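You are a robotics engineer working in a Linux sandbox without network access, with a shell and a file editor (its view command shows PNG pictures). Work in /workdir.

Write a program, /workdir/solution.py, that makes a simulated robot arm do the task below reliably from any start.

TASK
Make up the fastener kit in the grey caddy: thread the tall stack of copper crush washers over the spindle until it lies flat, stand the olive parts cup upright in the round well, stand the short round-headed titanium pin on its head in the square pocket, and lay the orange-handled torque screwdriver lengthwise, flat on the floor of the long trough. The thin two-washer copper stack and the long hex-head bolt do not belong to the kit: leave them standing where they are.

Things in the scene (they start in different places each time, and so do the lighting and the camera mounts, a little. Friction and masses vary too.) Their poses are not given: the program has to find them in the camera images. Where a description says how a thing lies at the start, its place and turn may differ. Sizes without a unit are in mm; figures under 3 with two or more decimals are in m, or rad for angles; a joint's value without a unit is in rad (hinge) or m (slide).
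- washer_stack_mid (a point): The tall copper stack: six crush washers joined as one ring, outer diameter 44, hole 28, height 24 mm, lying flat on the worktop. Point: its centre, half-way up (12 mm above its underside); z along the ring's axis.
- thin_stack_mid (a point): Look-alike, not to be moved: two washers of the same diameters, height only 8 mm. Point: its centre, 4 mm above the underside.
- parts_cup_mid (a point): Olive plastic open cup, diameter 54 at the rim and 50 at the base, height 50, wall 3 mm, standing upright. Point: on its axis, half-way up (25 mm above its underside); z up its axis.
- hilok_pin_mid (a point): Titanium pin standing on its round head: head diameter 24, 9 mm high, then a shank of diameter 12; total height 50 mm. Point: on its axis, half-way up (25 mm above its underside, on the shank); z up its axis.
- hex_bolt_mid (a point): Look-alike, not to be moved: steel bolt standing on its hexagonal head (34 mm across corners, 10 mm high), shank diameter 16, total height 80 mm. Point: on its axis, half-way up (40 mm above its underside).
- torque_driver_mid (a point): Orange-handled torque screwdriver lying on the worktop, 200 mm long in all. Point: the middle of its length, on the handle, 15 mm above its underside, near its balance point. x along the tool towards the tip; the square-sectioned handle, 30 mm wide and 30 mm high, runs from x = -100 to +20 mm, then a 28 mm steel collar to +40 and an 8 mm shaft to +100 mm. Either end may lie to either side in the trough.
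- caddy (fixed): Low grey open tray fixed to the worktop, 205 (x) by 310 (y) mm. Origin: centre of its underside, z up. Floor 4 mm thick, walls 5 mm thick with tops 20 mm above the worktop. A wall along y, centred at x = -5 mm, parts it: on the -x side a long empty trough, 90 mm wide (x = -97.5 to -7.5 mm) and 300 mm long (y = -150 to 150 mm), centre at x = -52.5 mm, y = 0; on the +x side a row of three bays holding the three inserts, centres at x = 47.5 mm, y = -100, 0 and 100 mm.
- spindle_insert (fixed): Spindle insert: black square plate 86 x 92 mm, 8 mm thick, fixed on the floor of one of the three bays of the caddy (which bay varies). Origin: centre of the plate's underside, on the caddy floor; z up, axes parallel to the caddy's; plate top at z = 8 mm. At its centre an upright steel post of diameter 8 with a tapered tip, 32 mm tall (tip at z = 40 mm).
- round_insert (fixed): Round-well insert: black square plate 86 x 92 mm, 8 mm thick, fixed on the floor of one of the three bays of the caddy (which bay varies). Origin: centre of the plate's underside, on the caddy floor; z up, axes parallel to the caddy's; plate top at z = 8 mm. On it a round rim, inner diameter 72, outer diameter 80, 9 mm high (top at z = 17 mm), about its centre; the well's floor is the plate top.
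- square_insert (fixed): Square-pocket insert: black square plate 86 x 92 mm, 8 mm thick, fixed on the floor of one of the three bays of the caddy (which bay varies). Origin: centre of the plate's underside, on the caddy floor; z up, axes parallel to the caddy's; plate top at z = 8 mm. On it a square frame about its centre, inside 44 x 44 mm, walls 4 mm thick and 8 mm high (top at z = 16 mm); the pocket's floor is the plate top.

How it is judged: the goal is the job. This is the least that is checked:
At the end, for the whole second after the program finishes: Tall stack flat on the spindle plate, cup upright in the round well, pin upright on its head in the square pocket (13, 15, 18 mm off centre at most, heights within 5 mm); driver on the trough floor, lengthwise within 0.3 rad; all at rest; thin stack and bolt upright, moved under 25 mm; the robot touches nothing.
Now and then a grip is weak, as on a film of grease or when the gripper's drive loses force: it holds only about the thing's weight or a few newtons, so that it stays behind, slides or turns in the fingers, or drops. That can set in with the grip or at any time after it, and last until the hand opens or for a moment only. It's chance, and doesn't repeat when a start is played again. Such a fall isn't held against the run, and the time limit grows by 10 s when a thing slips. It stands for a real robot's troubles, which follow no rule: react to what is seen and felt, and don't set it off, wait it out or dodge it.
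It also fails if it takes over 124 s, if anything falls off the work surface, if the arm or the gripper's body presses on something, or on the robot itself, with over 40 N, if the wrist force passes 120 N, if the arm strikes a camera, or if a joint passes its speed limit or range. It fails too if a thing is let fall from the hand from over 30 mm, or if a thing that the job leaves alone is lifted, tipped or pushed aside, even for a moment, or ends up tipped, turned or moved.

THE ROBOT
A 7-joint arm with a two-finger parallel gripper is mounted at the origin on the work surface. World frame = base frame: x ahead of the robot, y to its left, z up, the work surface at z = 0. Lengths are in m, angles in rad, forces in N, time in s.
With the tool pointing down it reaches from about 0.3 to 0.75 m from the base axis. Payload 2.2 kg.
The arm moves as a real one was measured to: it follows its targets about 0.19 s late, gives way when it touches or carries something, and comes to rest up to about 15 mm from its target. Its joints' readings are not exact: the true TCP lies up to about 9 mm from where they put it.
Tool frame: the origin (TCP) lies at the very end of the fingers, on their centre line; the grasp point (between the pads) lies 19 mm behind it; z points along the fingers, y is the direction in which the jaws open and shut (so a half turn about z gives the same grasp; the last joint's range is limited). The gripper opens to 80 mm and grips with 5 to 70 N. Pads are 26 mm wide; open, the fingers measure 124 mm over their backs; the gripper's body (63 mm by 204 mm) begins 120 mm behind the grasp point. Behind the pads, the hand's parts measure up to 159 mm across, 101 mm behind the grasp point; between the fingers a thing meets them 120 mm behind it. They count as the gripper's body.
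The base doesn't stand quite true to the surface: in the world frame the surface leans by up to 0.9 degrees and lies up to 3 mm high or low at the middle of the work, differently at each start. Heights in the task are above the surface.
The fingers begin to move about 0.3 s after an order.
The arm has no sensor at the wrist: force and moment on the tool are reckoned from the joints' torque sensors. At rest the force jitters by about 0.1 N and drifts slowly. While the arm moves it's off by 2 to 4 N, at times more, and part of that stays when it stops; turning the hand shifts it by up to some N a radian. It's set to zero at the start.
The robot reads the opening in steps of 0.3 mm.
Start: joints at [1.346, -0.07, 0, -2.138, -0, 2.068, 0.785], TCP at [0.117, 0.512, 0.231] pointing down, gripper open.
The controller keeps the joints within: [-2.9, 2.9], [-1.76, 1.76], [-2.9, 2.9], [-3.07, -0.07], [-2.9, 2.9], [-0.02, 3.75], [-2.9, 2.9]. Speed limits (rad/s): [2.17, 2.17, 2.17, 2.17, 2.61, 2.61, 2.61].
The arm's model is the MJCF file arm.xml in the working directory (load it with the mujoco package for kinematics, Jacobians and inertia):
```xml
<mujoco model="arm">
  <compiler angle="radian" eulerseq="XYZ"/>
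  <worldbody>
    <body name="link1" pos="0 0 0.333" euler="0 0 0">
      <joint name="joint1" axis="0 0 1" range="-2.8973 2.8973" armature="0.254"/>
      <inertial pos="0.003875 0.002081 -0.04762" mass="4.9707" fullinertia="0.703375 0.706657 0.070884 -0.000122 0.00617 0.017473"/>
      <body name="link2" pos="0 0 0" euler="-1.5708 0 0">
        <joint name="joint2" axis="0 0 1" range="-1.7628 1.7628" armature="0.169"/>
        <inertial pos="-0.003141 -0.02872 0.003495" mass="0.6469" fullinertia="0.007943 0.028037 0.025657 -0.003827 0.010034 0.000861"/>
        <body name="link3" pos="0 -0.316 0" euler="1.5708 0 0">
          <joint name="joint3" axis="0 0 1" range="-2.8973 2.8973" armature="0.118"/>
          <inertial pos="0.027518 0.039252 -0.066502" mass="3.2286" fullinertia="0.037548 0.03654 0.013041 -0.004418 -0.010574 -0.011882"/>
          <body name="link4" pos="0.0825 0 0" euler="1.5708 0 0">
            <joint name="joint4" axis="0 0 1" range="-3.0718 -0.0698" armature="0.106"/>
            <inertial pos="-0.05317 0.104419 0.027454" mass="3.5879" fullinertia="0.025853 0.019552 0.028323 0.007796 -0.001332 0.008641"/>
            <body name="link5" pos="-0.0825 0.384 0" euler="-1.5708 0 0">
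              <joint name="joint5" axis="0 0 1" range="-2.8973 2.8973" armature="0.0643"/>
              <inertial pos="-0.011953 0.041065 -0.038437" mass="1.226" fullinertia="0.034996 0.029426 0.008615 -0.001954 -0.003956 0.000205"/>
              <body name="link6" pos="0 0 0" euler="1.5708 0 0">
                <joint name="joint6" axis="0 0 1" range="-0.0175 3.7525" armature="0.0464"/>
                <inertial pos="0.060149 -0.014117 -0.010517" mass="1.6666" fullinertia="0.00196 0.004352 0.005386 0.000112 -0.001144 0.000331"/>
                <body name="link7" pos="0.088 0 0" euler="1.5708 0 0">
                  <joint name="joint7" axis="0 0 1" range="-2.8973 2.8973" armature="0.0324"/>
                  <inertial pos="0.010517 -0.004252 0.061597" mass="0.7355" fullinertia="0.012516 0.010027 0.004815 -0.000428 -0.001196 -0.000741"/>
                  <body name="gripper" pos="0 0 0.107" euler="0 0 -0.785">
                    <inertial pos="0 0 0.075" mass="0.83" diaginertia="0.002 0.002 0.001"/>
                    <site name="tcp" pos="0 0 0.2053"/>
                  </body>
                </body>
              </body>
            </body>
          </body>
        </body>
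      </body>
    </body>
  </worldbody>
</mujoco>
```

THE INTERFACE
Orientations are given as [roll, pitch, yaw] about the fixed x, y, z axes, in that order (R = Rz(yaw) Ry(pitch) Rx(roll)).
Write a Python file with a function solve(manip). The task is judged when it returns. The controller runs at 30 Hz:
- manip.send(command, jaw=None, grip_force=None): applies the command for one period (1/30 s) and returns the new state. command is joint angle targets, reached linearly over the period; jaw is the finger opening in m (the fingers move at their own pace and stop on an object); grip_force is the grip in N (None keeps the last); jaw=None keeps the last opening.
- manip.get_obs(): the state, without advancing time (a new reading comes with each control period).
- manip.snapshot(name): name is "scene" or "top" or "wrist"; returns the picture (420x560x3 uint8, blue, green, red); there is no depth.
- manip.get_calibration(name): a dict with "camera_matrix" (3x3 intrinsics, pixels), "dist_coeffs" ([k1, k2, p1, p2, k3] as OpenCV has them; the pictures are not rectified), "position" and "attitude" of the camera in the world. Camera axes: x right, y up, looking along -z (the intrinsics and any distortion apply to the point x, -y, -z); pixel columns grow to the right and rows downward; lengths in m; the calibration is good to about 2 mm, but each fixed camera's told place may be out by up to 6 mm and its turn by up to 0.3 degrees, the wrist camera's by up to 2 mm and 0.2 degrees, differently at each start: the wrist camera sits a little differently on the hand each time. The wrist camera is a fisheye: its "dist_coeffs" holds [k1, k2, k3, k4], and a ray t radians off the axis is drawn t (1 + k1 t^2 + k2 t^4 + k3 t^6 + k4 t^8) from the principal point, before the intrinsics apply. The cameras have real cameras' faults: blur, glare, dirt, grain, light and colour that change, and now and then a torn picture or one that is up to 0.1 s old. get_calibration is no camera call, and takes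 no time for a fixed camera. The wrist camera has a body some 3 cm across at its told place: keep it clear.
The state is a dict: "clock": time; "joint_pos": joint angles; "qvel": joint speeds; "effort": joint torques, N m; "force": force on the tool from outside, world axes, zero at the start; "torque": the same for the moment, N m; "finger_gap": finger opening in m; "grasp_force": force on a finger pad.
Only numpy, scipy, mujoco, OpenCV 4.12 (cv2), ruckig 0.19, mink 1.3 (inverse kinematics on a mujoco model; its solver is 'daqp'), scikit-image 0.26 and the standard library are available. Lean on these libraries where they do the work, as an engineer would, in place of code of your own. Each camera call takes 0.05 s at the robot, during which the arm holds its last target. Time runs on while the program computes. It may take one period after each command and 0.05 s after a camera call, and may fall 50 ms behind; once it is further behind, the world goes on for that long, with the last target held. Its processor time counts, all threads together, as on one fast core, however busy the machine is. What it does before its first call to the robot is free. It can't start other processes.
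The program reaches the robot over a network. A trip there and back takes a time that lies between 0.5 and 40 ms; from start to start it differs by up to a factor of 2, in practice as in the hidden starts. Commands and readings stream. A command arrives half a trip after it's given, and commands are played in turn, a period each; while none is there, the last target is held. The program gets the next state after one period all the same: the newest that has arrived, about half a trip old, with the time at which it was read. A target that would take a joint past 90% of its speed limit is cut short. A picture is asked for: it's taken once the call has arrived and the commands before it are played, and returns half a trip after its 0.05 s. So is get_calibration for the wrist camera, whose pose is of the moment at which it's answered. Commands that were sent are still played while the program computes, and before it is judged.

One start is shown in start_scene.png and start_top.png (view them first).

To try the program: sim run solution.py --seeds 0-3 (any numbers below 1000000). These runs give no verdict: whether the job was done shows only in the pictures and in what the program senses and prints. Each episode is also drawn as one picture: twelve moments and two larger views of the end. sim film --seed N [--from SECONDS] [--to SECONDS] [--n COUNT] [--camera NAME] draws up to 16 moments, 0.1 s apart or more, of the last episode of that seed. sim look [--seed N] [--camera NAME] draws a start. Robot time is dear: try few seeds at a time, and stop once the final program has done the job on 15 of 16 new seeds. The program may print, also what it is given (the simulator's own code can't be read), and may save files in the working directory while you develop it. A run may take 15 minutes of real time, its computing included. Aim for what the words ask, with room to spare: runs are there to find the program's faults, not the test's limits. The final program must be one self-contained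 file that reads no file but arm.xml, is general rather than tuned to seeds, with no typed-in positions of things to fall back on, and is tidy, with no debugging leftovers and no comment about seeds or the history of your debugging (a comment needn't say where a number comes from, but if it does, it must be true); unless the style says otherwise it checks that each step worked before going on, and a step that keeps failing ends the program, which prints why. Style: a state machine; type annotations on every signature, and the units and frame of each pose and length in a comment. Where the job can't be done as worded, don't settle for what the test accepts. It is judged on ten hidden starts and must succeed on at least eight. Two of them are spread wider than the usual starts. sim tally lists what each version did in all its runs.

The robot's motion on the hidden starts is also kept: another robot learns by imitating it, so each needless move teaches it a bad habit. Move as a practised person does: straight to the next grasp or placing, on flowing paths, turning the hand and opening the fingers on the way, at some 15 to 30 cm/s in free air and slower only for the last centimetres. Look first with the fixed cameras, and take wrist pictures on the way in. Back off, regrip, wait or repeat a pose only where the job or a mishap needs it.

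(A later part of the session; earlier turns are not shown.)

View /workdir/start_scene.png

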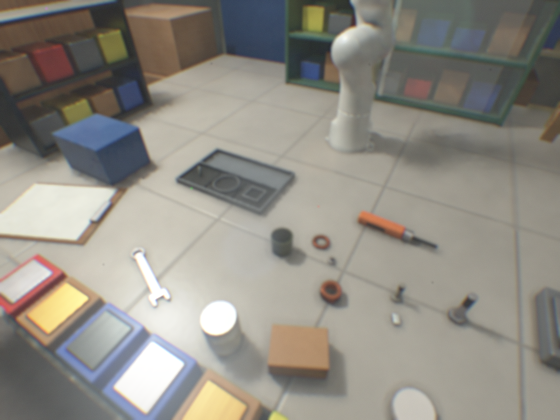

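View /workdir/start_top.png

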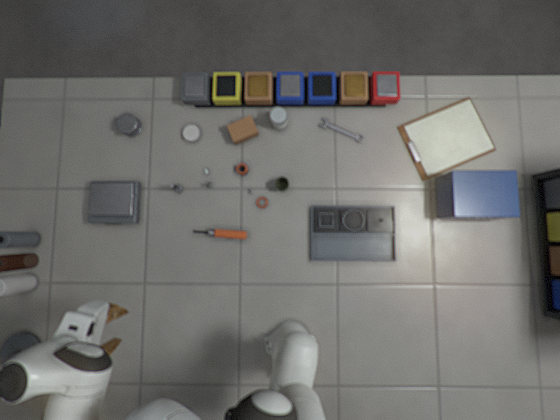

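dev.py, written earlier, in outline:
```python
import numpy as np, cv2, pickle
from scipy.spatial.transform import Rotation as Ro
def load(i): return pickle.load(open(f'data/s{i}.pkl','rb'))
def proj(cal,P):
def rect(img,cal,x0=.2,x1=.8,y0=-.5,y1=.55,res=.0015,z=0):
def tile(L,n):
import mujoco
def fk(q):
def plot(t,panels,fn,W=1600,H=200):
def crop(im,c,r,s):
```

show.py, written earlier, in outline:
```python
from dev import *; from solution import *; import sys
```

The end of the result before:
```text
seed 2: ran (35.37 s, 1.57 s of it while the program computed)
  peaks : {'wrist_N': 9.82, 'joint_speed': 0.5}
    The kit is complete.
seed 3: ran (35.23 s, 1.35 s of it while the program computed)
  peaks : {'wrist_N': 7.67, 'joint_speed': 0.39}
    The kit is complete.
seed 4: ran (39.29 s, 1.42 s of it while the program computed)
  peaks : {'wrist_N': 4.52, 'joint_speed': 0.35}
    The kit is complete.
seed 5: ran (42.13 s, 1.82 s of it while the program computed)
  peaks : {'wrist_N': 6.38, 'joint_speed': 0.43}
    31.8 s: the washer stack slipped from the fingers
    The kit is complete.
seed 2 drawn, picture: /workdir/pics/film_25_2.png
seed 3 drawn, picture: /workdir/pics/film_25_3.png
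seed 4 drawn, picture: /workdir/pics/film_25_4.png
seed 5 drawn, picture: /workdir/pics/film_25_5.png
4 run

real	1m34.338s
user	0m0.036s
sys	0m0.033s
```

```bash
cd /workdir; cat > ends.py <<'E'
from dev import *; import sys,glob,os
T=[]
for s in sys.argv[1:]:
    f=max(glob.glob(f'pics/film_*_{s}.png'),key=os.path.getmtime); im=cv2.imread(f)[675:]
    x=np.hstack([im[:400,:600],cv2.resize(im[110:310,720:1070],None,fx=2,fy=2,interpolation=cv2.INTER_CUBIC)]); cv2.putText(x,s,(5,50),0,1,(0,255,255),2); T.append(cv2.resize(x,None,fx=.75,fy=.75,interpolation=cv2.INTER_AREA))
cv2.imwrite('pics/e.png',tile(T,2))
E
python ends.py 2 3 4 5; python show.py 5
```

View /workdir/pics/e.png

View /workdir/pics/p.png

View /workdir/pics/t.png

```text
0.0:survey 1.2:choose 1.3:reach 4.9:grip 5.6:carry 8.2:release 8.5:check 9.0:choose 9.0:reach 11.7:grip 12.4:carry 16.7:release 17.1:check 17.5:choose 17.6:reach 21.1:grip 21.8:carry 26.4:release 26.7:check 27.2:choose 27.2:reach 30.4:grip 31.1:carry 31.8:search 33.9:choose 33.9:reach 34.8:grip 35.6:carry 39.6:release 40.0:check 40.4:choose 40.4:finish
4.14 reach cup [682.4  90.4  27. ] sc 0.61 0.84 tool [-21.   42.3  85.4] [  -0.    0. -100.]
4.34 reach cup [682.7  91.   27.4] sc 0.64 1.00 tool [-0.9  8.  77.1] [  -0.     0.1 -100. ]
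4.65 reach cup [683.2  90.2  23.5] sc 0.61 1.00 tool [-0.9 -1.3 41.8] [   0.1    0.2 -100. ]
6.88 carry cup [658.  -37.4 102.7] sc 0.53 0.70 tool [ 3.1  0.2 -6.8] [   2.    0. -100.]
6.88 carry caddy [ 588.3 -180.2    1.7] sc 0.58 0.31 -0.117
7.08 carry cup [650.9 -72.3 104.7] sc 0.55 0.70 tool [ 3.4  0.2 -7.2] [   1.6    0.  -100. ]
7.08 carry caddy [ 587.7 -182.3    1.5] sc 0.63 0.53 -0.117
7.39 carry cup [646.2 -85.9  69.3] sc 0.56 0.70 tool [ 3.8  0.2 -8. ] [   1.3    0.  -100. ]
7.39 carry caddy [ 587.4 -182.3    2.1] sc 0.63 0.52 -0.119
8.96 check cup [646.4 -93.6  39.3] sc 0.54 0.97 tool [0.9 1.  2. ] [ 10.9  -6.  -99.2]
10.75 reach pin [592.3 273.6  26.4] sc 0.27 1.00 tool [ 36.6 -29.   87.3] [   0.2   -0.  -100. ]
10.96 reach pin [592.6 271.5  28.3] sc 0.42 1.00 tool [ 4.9 -3.  81.3] [   0.1   -0.1 -100. ]
11.16 reach pin [592.1 273.3  30.1] sc 0.51 1.00 tool [ 1.6  6.  58.1] [   0.    -0.2 -100. ]
11.46 reach pin [592.7 275.2  27.4] sc 0.53 1.00 tool [ 3.7 -1.  23.6] [  -0.   -0. -100.]
15.47 carry caddy [ 587.7 -184.7   -4.2] sc 0.56 0.69 -0.115
15.67 carry caddy [ 587.5 -184.2   -4.6] sc 0.54 0.66 -0.113
15.97 carry caddy [ 587.7 -184.5   -2.6] sc 0.64 0.59 -0.117
17.51 check pin [ 623.5 -289.9   28. ] sc 0.53 1.00 tool [ 1.9 -0.2  9.6] [ 15.4  -3.7 -98.7]
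20.23 reach driver [381.  278.7  -3.2] sc 0.49 0.79 tool [-25.2 -16.6 111.6] [-98.8 -15.2  -0.2]
20.43 reach driver [372.3 294.2  13.7] sc 0.70 1.00 tool [-9.2 -1.  74. ] [-99.9  -4.6   0.2]
20.63 reach driver [372.1 295.7  12.7] sc 0.75 1.00 tool [-0.6  1.3 47.1] [-100.    -1.3    0.4]
20.93 reach driver [368.6 297.5  13.6] sc 0.64 1.00 tool [-12.7   0.   15.2] [-100.    -0.2    0.2]
24.33 carry driver [ 511.  -135.1  129.4] sc 0.76 0.69 tool [-3.5  0.8 -9.8] [-100.     0.    -1.1]
24.33 carry caddy [ 585.2 -185.8    1.5] sc 0.57 0.59 -0.107
24.54 carry driver [ 526.1 -170.6  120.4] sc 0.76 0.69 tool [-3.7  0.9 -9.8] [-100.     0.    -2.9]
24.54 carry caddy [ 585.2 -186.6    0.9] sc 0.59 0.70 -0.11
24.82 carry driver [ 532.1 -177.8   88.9] sc 0.76 0.70 tool [ -3.7   0.8 -11.6] [-100.     0.     1.3]
24.82 carry caddy [ 585.9 -186.2    1. ] sc 0.65 0.75 -0.115
25.11 carry driver [ 533.6 -183.2   59.7] sc 0.65 0.70 tool [-3.5  1.1 -8.9] [-100.     0.    -2.4]
25.11 carry caddy [ 586.3 -185.2    0.7] sc 0.65 0.74 -0.114
25.41 carry driver [ 532.  -182.6   37.9] sc 0.68 0.69 tool [-3.4  0.8 -9.7] [-100.    0.   -2.]
25.41 carry caddy [ 586.4 -184.6    0.7] sc 0.69 0.66 -0.111
27.18 check driver [ 541.5 -176.2   24.2] sc 0.48 1.00 tool [-5.9 -3.1 -5.2] [-97.7  -0.3  21.2]
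29.57 reach stack [635.8 338.8  12.4] sc 0.65 0.72 tool [-32.3 -28.7  93.5] [   0.4    0.5 -100. ]
29.77 reach stack [635.7 339.6  16.9] sc 0.54 1.00 tool [  1.6 -13.2  66.4] [   0.5    0.6 -100. ]
30.07 reach stack [635.5 340.3  24.3] sc 0.56 1.00 tool [ 5.3 -2.7 21.1] [   0.4    0.3 -100. ]
33.51 search driver [ 535.1 -176.5   13.2] sc 0.00 0.00 tool [499.8 233.4  97.7] [-92.7 -37.4  -2.8]
33.51 search cup [646.5 -89.4  43.8] sc 0.00 0.00 tool [444.8 103.3  66.7] [  -2.4    0.5 -100. ]
33.51 search thin [568.8  96.4   4. ] sc 0.00 0.00 tool [245.2 129.3 106.7] [  -0.1    0.4 -100. ]
33.51 search pin [ 622.6 -292.1   28.7] sc 0.00 0.00 tool [634.2 179.4  81.8] [  -0.4    0.3 -100. ]
33.51 search bolt [535.4 216.   46.4] sc 0.60 1.00 tool [121.  130.4  64.4] [  -0.1    0.4 -100. ]
33.51 search caddy [ 586.3 -185.2    0.7] sc 0.00 0.00 -0.114
33.51 search stack [632.  332.7  27.8] sc 0.37 1.00 tool [33.7  6.5 82.6] [-92.3  30.3 -23.9]
34.17 reach stack [634.8 329.6  23.2] sc 0.60 1.00 tool [36.8  3.5 85.7] [  -2.4    0.9 -100. ]
34.37 reach stack [634.2 331.4  23.6] sc 0.63 1.00 tool [11.9  1.  68. ] [  -2.2    0.7 -100. ]
34.67 reach stack [633.1 331.4  22.3] sc 0.55 1.00 tool [-6.4 -1.9 33.7] [ -5.7   3.8 -99.8]
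38.08 carry stack [ 634.3 -143.7  123.9] sc 0.38 0.73 tool [-2.   0.3 -3.1] [  -1.3    0.  -100. ]
38.08 carry caddy [ 586.3 -186.3    1. ] sc 0.67 0.67 -0.119
38.27 carry stack [ 633.4 -179.8  115.7] sc 0.52 0.74 tool [-2.8  0.4 -1.2] [   0.6    0.  -100. ]
38.27 carry caddy [ 586.4 -187.     0.7] sc 0.72 0.69 -0.121
38.58 carry stack [ 635.8 -190.4   85.7] sc 0.55 0.74 tool [-2.9  0.9 -0.6] [   0.9    0.  -100. ]
38.58 carry caddy [ 586.2 -186.5    1. ] sc 0.73 0.72 -0.119
38.88 carry stack [ 632.6 -194.    50. ] sc 0.53 0.73 tool [-2.4  0.5 -2.4] [  -0.1    0.  -100. ]
38.88 carry caddy [ 587.2 -185.2    1.2] sc 0.73 0.65 -0.121
40.42 check stack [ 631.4 -192.4   15.8] sc 0.49 1.00 tool [-3.8  2.9 18.9] [ -1.9   3.  -99.9]
```

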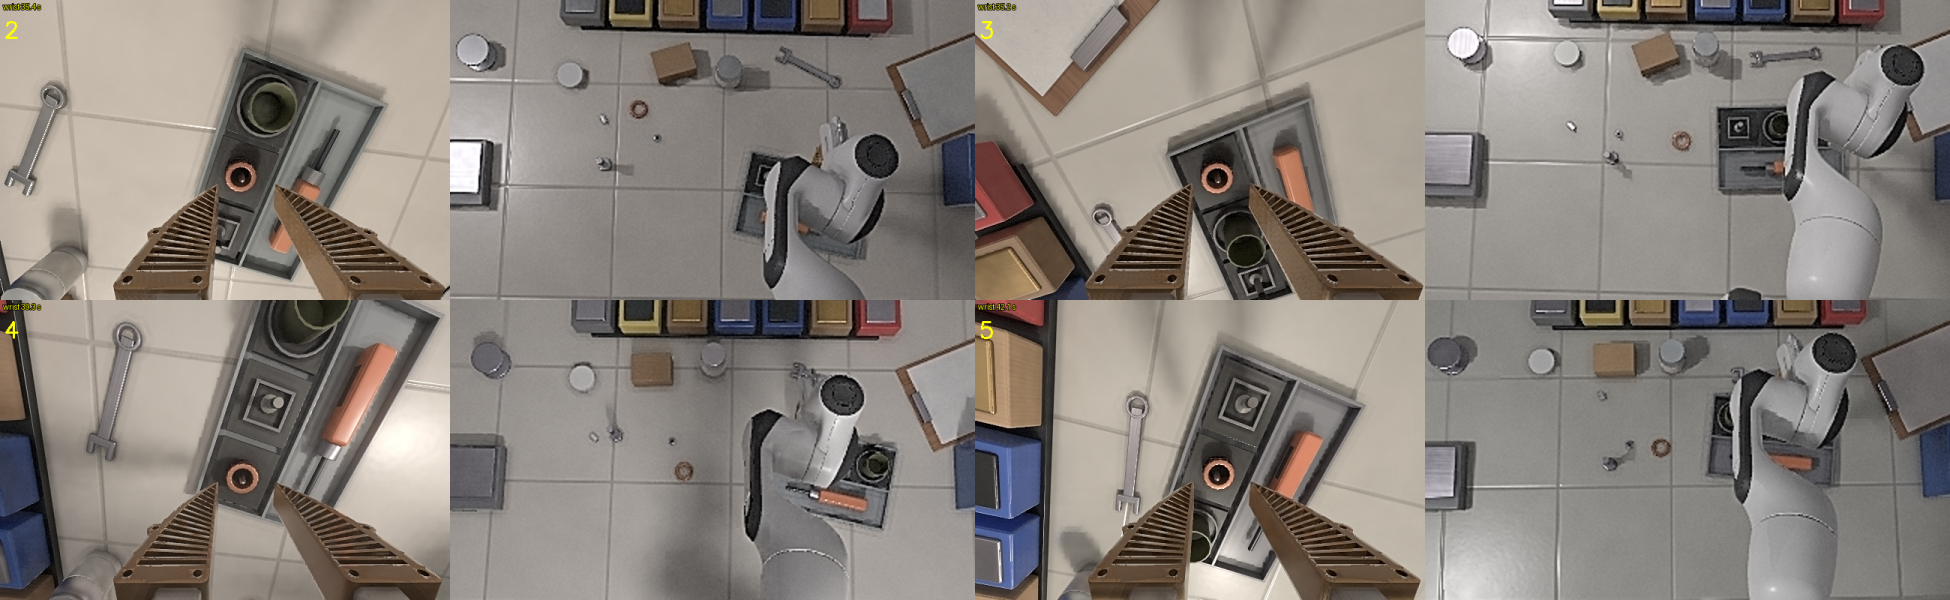

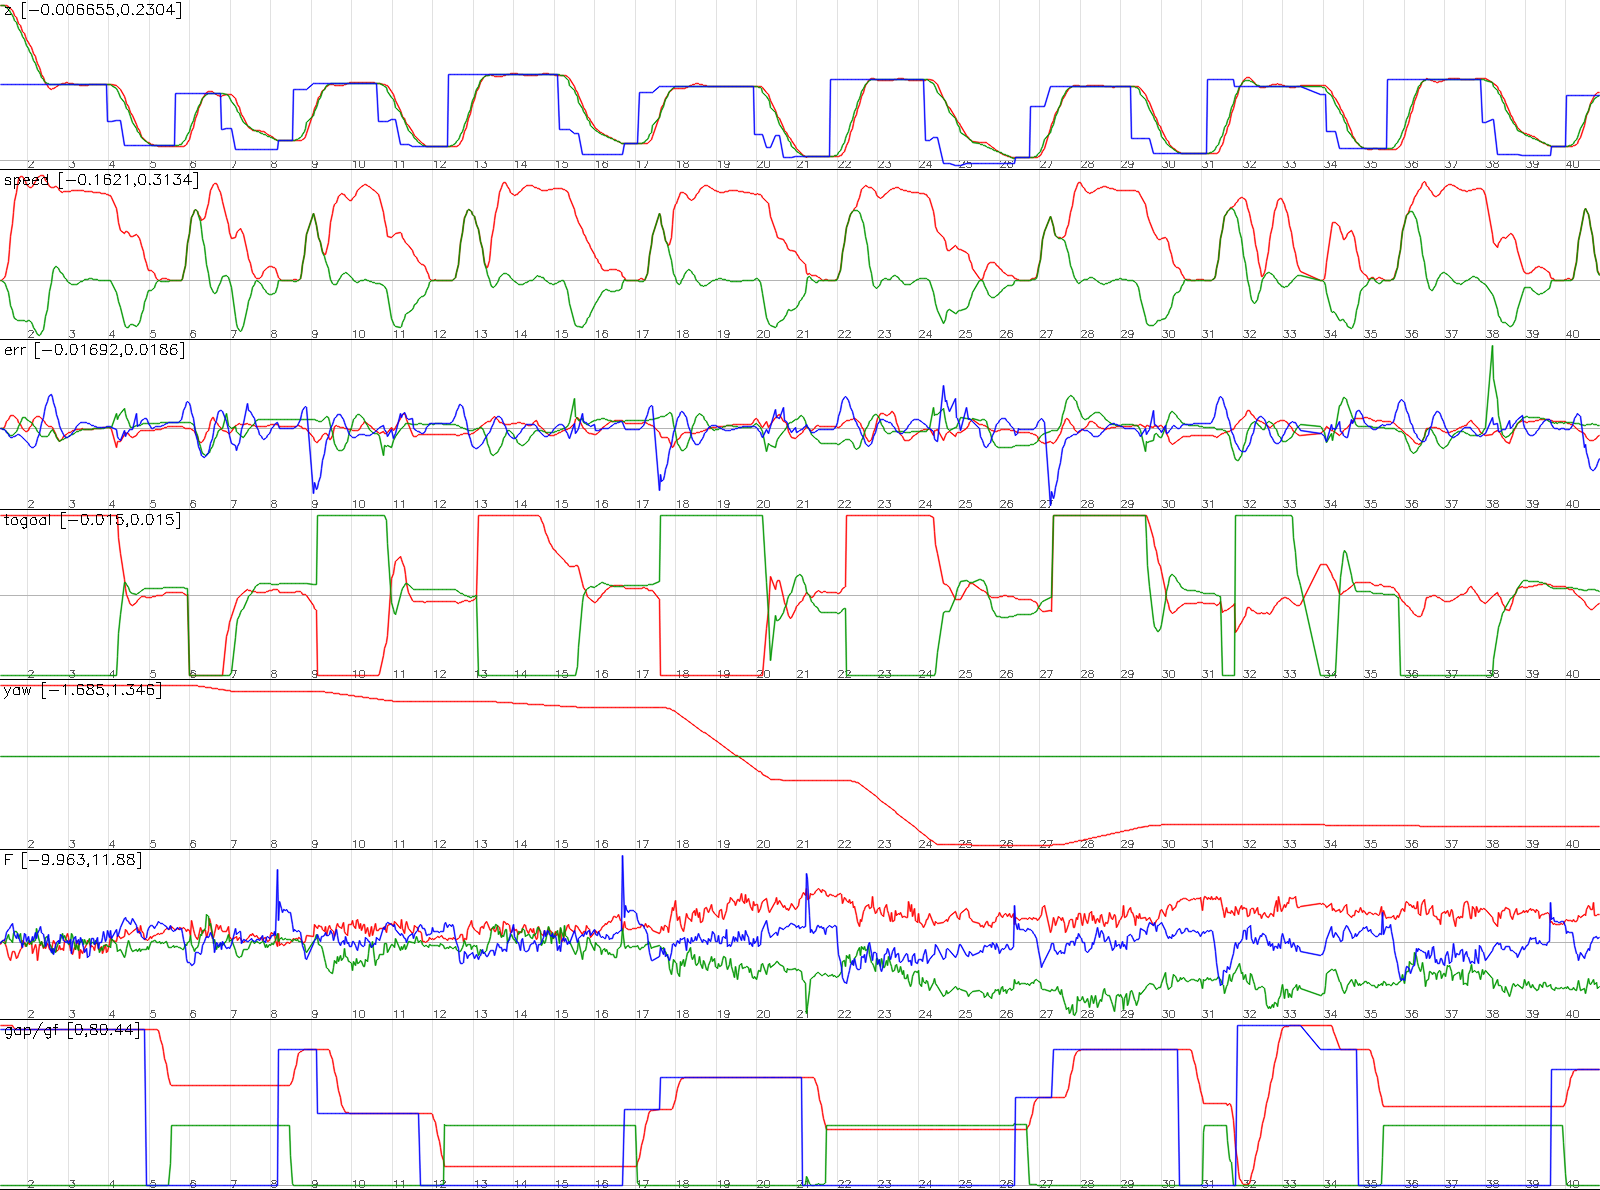

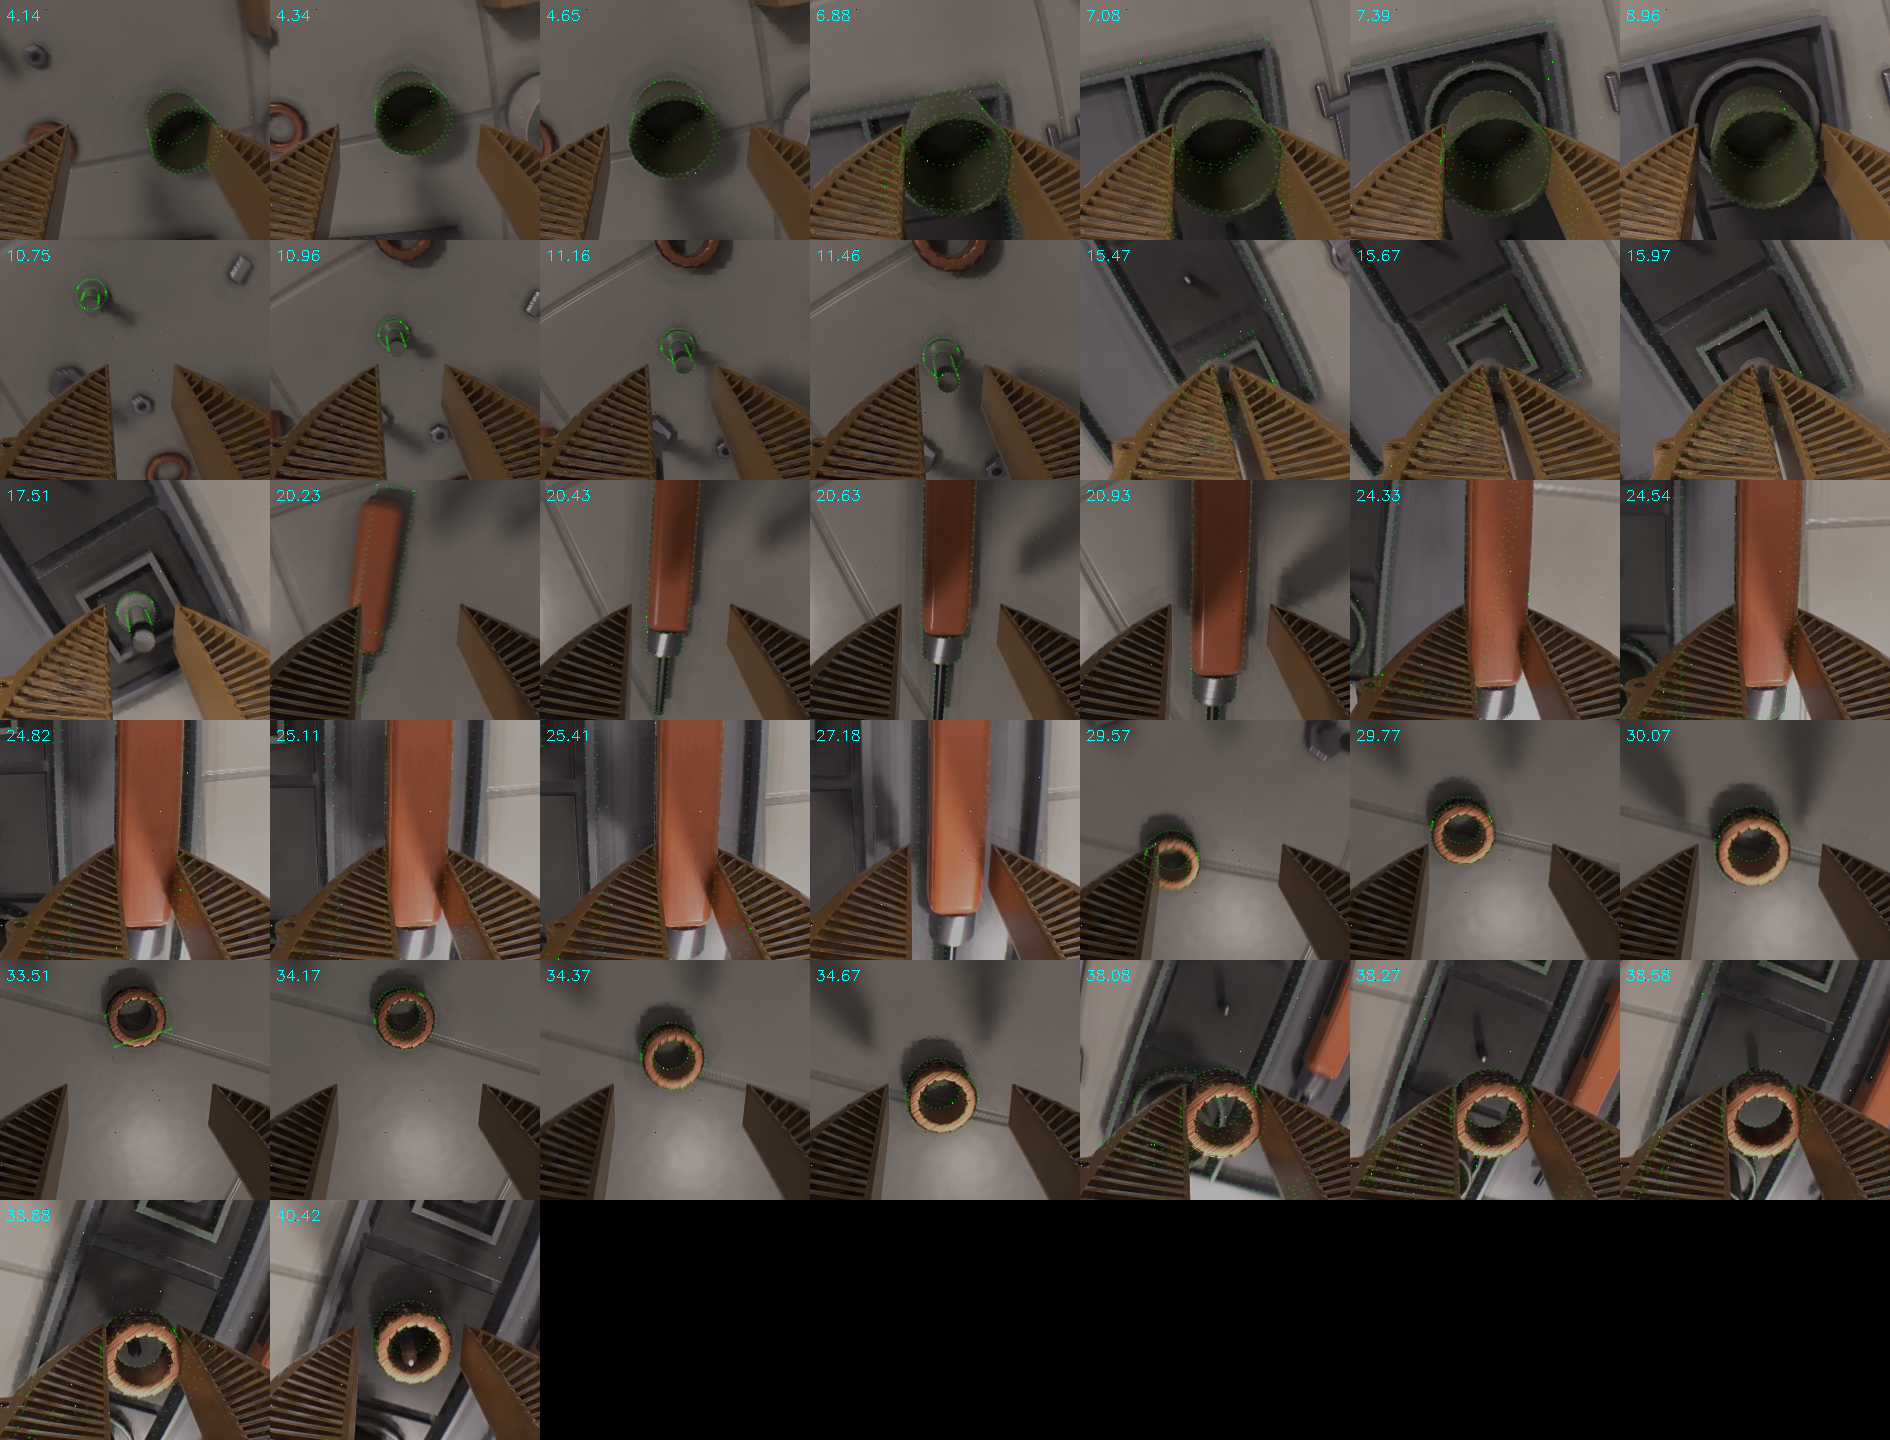

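```bash
cd /workdir; cat > stats.py <<'E'
from show import *
def at(G,t): return min(G['steps'],key=lambda s:abs(s[2]['clock']-t))
rows=[]
for i in sys.argv[1:]:
    G=loadr(i); E=G['ev']; cam=Camera.from_calibration(G['cal']['wrist'][0]); mount=Pose(*fk(G['cal']['wrist'][1]['joint_pos'])).inverse()@cam.pose
    for k,e in enumerate(E):
        if e[1]=='release' and E[k-1][1]=='carry' and E[k-2][1]=='grip':
            n=e[2].split()[-1]; part=[p for p in KIT if p.name==e[2]][0]; c=E[k-1]; h=Pose(*fk(at(G,c[0])[2]['joint_pos'])); h2=Pose(*fk(at(G,e[0]+.15)[2]['joint_pos'])); cad=Pose(*e[3]['caddy'])
            half=part.origin_height(c[3][n][1]); fl=PLATE_TOP if part.stands else TROUGH_FLOOR
            fits=lambda t0,t1,nm:list({f[0]:f for f in G['fits'] if f[1]==nm and t0<G['pics'][f[0]][2]['clock']<=t1}.values())
            ih=[((Pose(f[5],f[6])@mount.inverse()).inverse()@Pose(f[2],f[3])).p for f in fits(c[0],e[0],n)] or [np.zeros(3)*np.nan]
            F=[s[2]['force'][2] for s in G['steps'] if E[k-2][0]-.4<s[2]['clock']<c[0]]
            o=cad.local(E[k+2][3][n][0]) if k+2<len(E) else np.zeros(3)
            rows.append(f"{n:6s} {i:>3} tips: est {(h.p[2]-c[3][n][0][2]+half)*1e3:5.1f} inhand {(half+np.median(ih,0)[2])*1e3:5.1f} contact {(h2.p[2]-cad.p[2]-fl)*1e3:5.1f} | xy {np.median(ih,0)[:2]*1e3} gap {at(G,c[0]+.3)[2]['finger_gap']*1e3:.1f} knock {max(F)-np.median(F):.1f} seat {((o[0]-(BAY_X if part.stands else TROUGH_X))*1e3):.0f},{((o[1]+.05)%.1-.05)*1e3:.0f} zs {np.array([f[2][2]-half for f in fits(E[k-3][0],c[0],n)])*1e3} sc {[round(f[4][0]*100) for f in fits(E[k-3][0],c[0],n)]} cad {np.array([f[2][2] for f in fits(c[0],e[0],'caddy')])*1e3}")
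print(*sorted(rows),sep='\n')
E
python stats.py 2 3 4 5; python - <<'E'
from show import *
G=loadr(5)
for s in G['steps']:
    o=s[2]
    if 30.9<o['clock']<31.9 or 21.1<o['clock']<21.4: print(round(o['clock'],2),fk(o['joint_pos'])[0]*1e3,round(o['finger_gap']*1e3,1),round(o['grasp_force'],1),o['force'])
T=[]
for n,st in (('stack','reach'),('stack','carry'),('cup','reach'),('driver','reach')):
  for i in (2,3,4,5):
    G=loadr(i); f=[f for f in G['fits'] if f[1]==n and f[7]==st][-1]; cam=replace(Camera.from_calibration(G['cal']['wrist'][0]),pose=Pose(f[5],f[6])).zoomed(4)
    im=cv2.resize(G['pics'][f[0]][1],None,fx=4,fy=4,interpolation=cv2.INTER_CUBIC); im=cv2.convertScaleAbs(im,alpha=1.5); over(im,cam,SH[n],Pose(f[2],f[3]),r=14); T.append(crop(im,cam.project(f[2]),220,1))
cv2.imwrite('pics/t.png',tile(T,4))
E
```

View /workdir/pics/t.png

```text
cup      2 tips: est  18.9 inhand  19.9 contact  20.3 | xy [3.9 0.2] gap 49.7 knock 3.4 seat 1,3 zs [9.1 6.1 8.7] sc [57, 64, 72] cad [-0.7 -0.1 -1.7 -1.5]
cup      3 tips: est  19.2 inhand  16.4 contact  16.7 | xy [ 3.7 -0.1] gap 50.7 knock 0.7 seat -2,1 zs [ 0.2  0.7 -1.8] sc [50, 60, 65] cad [2.6 2.1 2.  0.8]
cup      4 tips: est  19.1 inhand  21.0 contact  22.6 | xy [ 1.7 -0.2] gap 50.0 knock 1.8 seat -1,-2 zs [2.5 2.8 4.1] sc [54, 62, 66] cad [3.9 4.5 5.6]
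cup      5 tips: est  18.7 inhand  17.8 contact  16.2 | xy [3.4 0.2] gap 50.0 knock 1.1 seat -0,-1 zs [ 2.   2.4 -1.5] sc [61, 64, 61] cad [1.7 1.5 2.1]
driver   2 tips: est  11.0 inhand   8.7 contact  -0.7 | xy [3.5 1.8] gap 28.4 knock 10.3 seat 1,-0 zs [-6.8 -6.1 -0.5] sc [38, 44, 67] cad [2.  1.2 0.2 0.2]
driver   3 tips: est   6.0 inhand   6.6 contact   1.4 | xy [-6.1  0.1] gap 28.1 knock 2.2 seat -0,-1 zs [-0.4 -2.3 -1.2 -1.3] sc [63, 79, 81, 77] cad [3.7 3.2 3.7 4.2]
driver   4 tips: est   5.6 inhand   3.5 contact  -0.3 | xy [-3.6  0.2] gap 28.1 knock 2.3 seat 2,-0 zs [-1.7 -1.1 -9.4 -1.4  1.   0.6] sc [60, 71, 73, 82, 82, 81] cad [8.4 9.5 7.6 7.2]
driver   5 tips: est   7.2 inhand   5.2 contact  -0.4 | xy [-3.5  0.8] gap 28.1 knock 7.3 seat 1,3 zs [-18.2  -1.3  -2.3  -1.4] sc [49, 70, 75, 64] cad [1.5 0.9 1.  0.7 0.7]
pin      2 tips: est  16.5 inhand   nan contact  16.1 | xy [nan nan] gap 9.2 knock 0.6 seat 1,-2 zs [0.9 3.  4.3 3.9] sc [28, 50, 54, 52] cad [ 1.5  1.9 -2.7]
pin      3 tips: est  16.5 inhand   nan contact  10.2 | xy [nan nan] gap 9.2 knock 1.1 seat -1,-2 zs [2.1 5.5 4. ] sc [36, 50, 58] cad [9.4 7.  4. ]
pin      4 tips: est  16.8 inhand   nan contact  15.4 | xy [nan nan] gap 7.8 knock 2.1 seat -1,-2 zs [3.7 3.9 1.8 0.6] sc [35, 40, 44, 41] cad [ 5.5  4.4 -2.   4.7]
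pin      5 tips: est  16.7 inhand   nan contact  17.4 | xy [nan nan] gap 9.2 knock 1.2 seat -0,-3 zs [1.4 3.3 5.1 2.4] sc [27, 42, 51, 53] cad [-4.2 -4.6 -2.6]
stack    2 tips: est   5.2 inhand  12.1 contact  10.8 | xy [-5.4  0.3] gap 40.5 knock 1.1 seat 1,2 zs [4.3 6.9 6.5] sc [64, 64, 60] cad [1.1 0.8 1.1 0.5]
stack    3 tips: est   4.5 inhand   7.6 contact   6.5 | xy [-6.5  0.2] gap 40.5 knock 2.0 seat 1,1 zs [4.1 6.4 7.8] sc [67, 70, 62] cad [2.  1.2 3.1 1.7]
stack    4 tips: est   5.2 inhand   8.2 contact   2.3 | xy [-6.2  0.3] gap 39.6 knock 2.5 seat -0,-0 zs [3.2 3.5 2.9] sc [65, 64, 65] cad [6.7 7.8 8.7 6.8 6.9]
stack    5 tips: est   5.2 inhand  10.2 contact   8.2 | xy [-2.6  0.5] gap 39.2 knock 2.8 seat -2,1 zs [11.2 11.6 10.3] sc [60, 63, 55] cad [1.  0.7 1.  1.2]
21.13 [376.7 290.6   9.2] 54.0 0.0 [ 6.5 -5.1  2.1]
21.17 [376.2 291.3   7.6] 54.0 0.0 [ 6.7 -5.3  2. ]
21.2 [375.6 292.2   6.1] 54.0 0.1 [ 6.3 -5.6  2.1]
21.23 [375.3 293.2   5.2] 54.0 4.4 [ 7.3 -9.7  9.4]
21.27 [375.4 293.7   5.3] 54.0 3.4 [ 5.8 -8.8  8.6]
21.3 [375.8 294.    5.8] 54.0 0.9 [ 5.9 -6.6  3.6]
21.33 [376.1 294.6   6.2] 54.0 0.0 [ 6.7 -5.1  1.4]
21.37 [376.1 295.1   6.3] 54.0 0.0 [ 6.5 -5.   1.7]
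30.91 [637.2 338.9   9.8] 54.0 0.0 [ 6.  -5.4  1.4]
30.94 [637.2 338.9   9.8] 50.7 0.0 [ 6. -5.  1.]
30.98 [637.2 339.    9.8] 47.4 0.0 [ 6.  -5.1  0.8]
31.01 [637.1 339.1   9.8] 44.1 0.5 [ 4.2 -6.4  1.3]
31.04 [637.3 339.2   9.8] 40.9 26.2 [ 5.6 -5.1  1.5]
31.07 [637.2 339.3   9.8] 40.9 30.0 [ 6.2 -5.2  1.1]
31.11 [637.2 339.3   9.8] 40.9 30.0 [ 6.  -5.1  1.4]
31.14 [637.2 339.3   9.8] 40.9 30.0 [ 5.8 -4.9  1.6]
31.18 [637.2 339.3   9.8] 40.9 30.0 [ 6.1 -5.1  1.4]
31.21 [637.2 339.3   9.8] 40.9 30.0 [ 5.8 -5.   1.5]
31.24 [637.2 339.3   9.8] 40.9 30.0 [ 6.1 -5.3  1.6]
31.27 [637.3 339.3   9.8] 40.9 30.0 [ 5.8 -5.2  1.4]
31.31 [637.3 339.3   9.9] 40.9 30.0 [ 5.9 -5.1 -0.3]
31.34 [637.5 339.5  10.2] 40.9 30.0 [ 5.8 -5.1 -1.3]
31.38 [637.6 339.7  10.9] 40.9 30.0 [ 6.2 -5.1 -2.8]
31.41 [637.5 339.7  12.5] 40.9 30.0 [ 5.8 -4.7 -4.8]
31.44 [637.3 339.8  15.1] 40.9 30.0 [ 5.7 -5.  -5.1]
31.48 [637.  339.8  18.7] 40.9 30.0 [ 6.  -5.1 -6. ]
31.51 [636.9 339.8  23.4] 40.9 30.0 [ 4.7 -5.7 -5.6]
31.54 [636.7 339.9  28.9] 40.9 30.0 [ 4.2 -6.  -3.9]
31.57 [636.6 339.9  35. ] 40.9 30.0 [ 3.4 -7.  -3.9]
31.61 [636.5 339.8  41.5] 40.9 30.0 [ 4.7 -6.  -4.1]
31.64 [636.3 339.8  48.2] 40.2 22.5 [ 4.  -5.9 -3.3]
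31.68 [636.2 339.6  55.2] 40.9 13.4 [ 4.  -4.5 -3.8]
31.71 [636.  339.2  62.3] 40.5 11.8 [ 3.9 -5.3 -3.2]
31.74 [635.8 338.4  69.5] 38.9 11.2 [ 4.4 -5.3 -2.6]
31.77 [635.6 336.9  76.6] 32.4 0.0 [ 3.9 -4.4 -1.6]
31.81 [635.3 334.5  83.6] 25.8 0.0 [ 3.6 -4.3 -0.6]
31.84 [634.8 331.1  90.3] 19.0 0.0 [ 4.9 -4.  -0.1]
31.88 [634.3 326.7  96.7] 12.4 0.0 [ 4.1 -3.4 -0.9]
```

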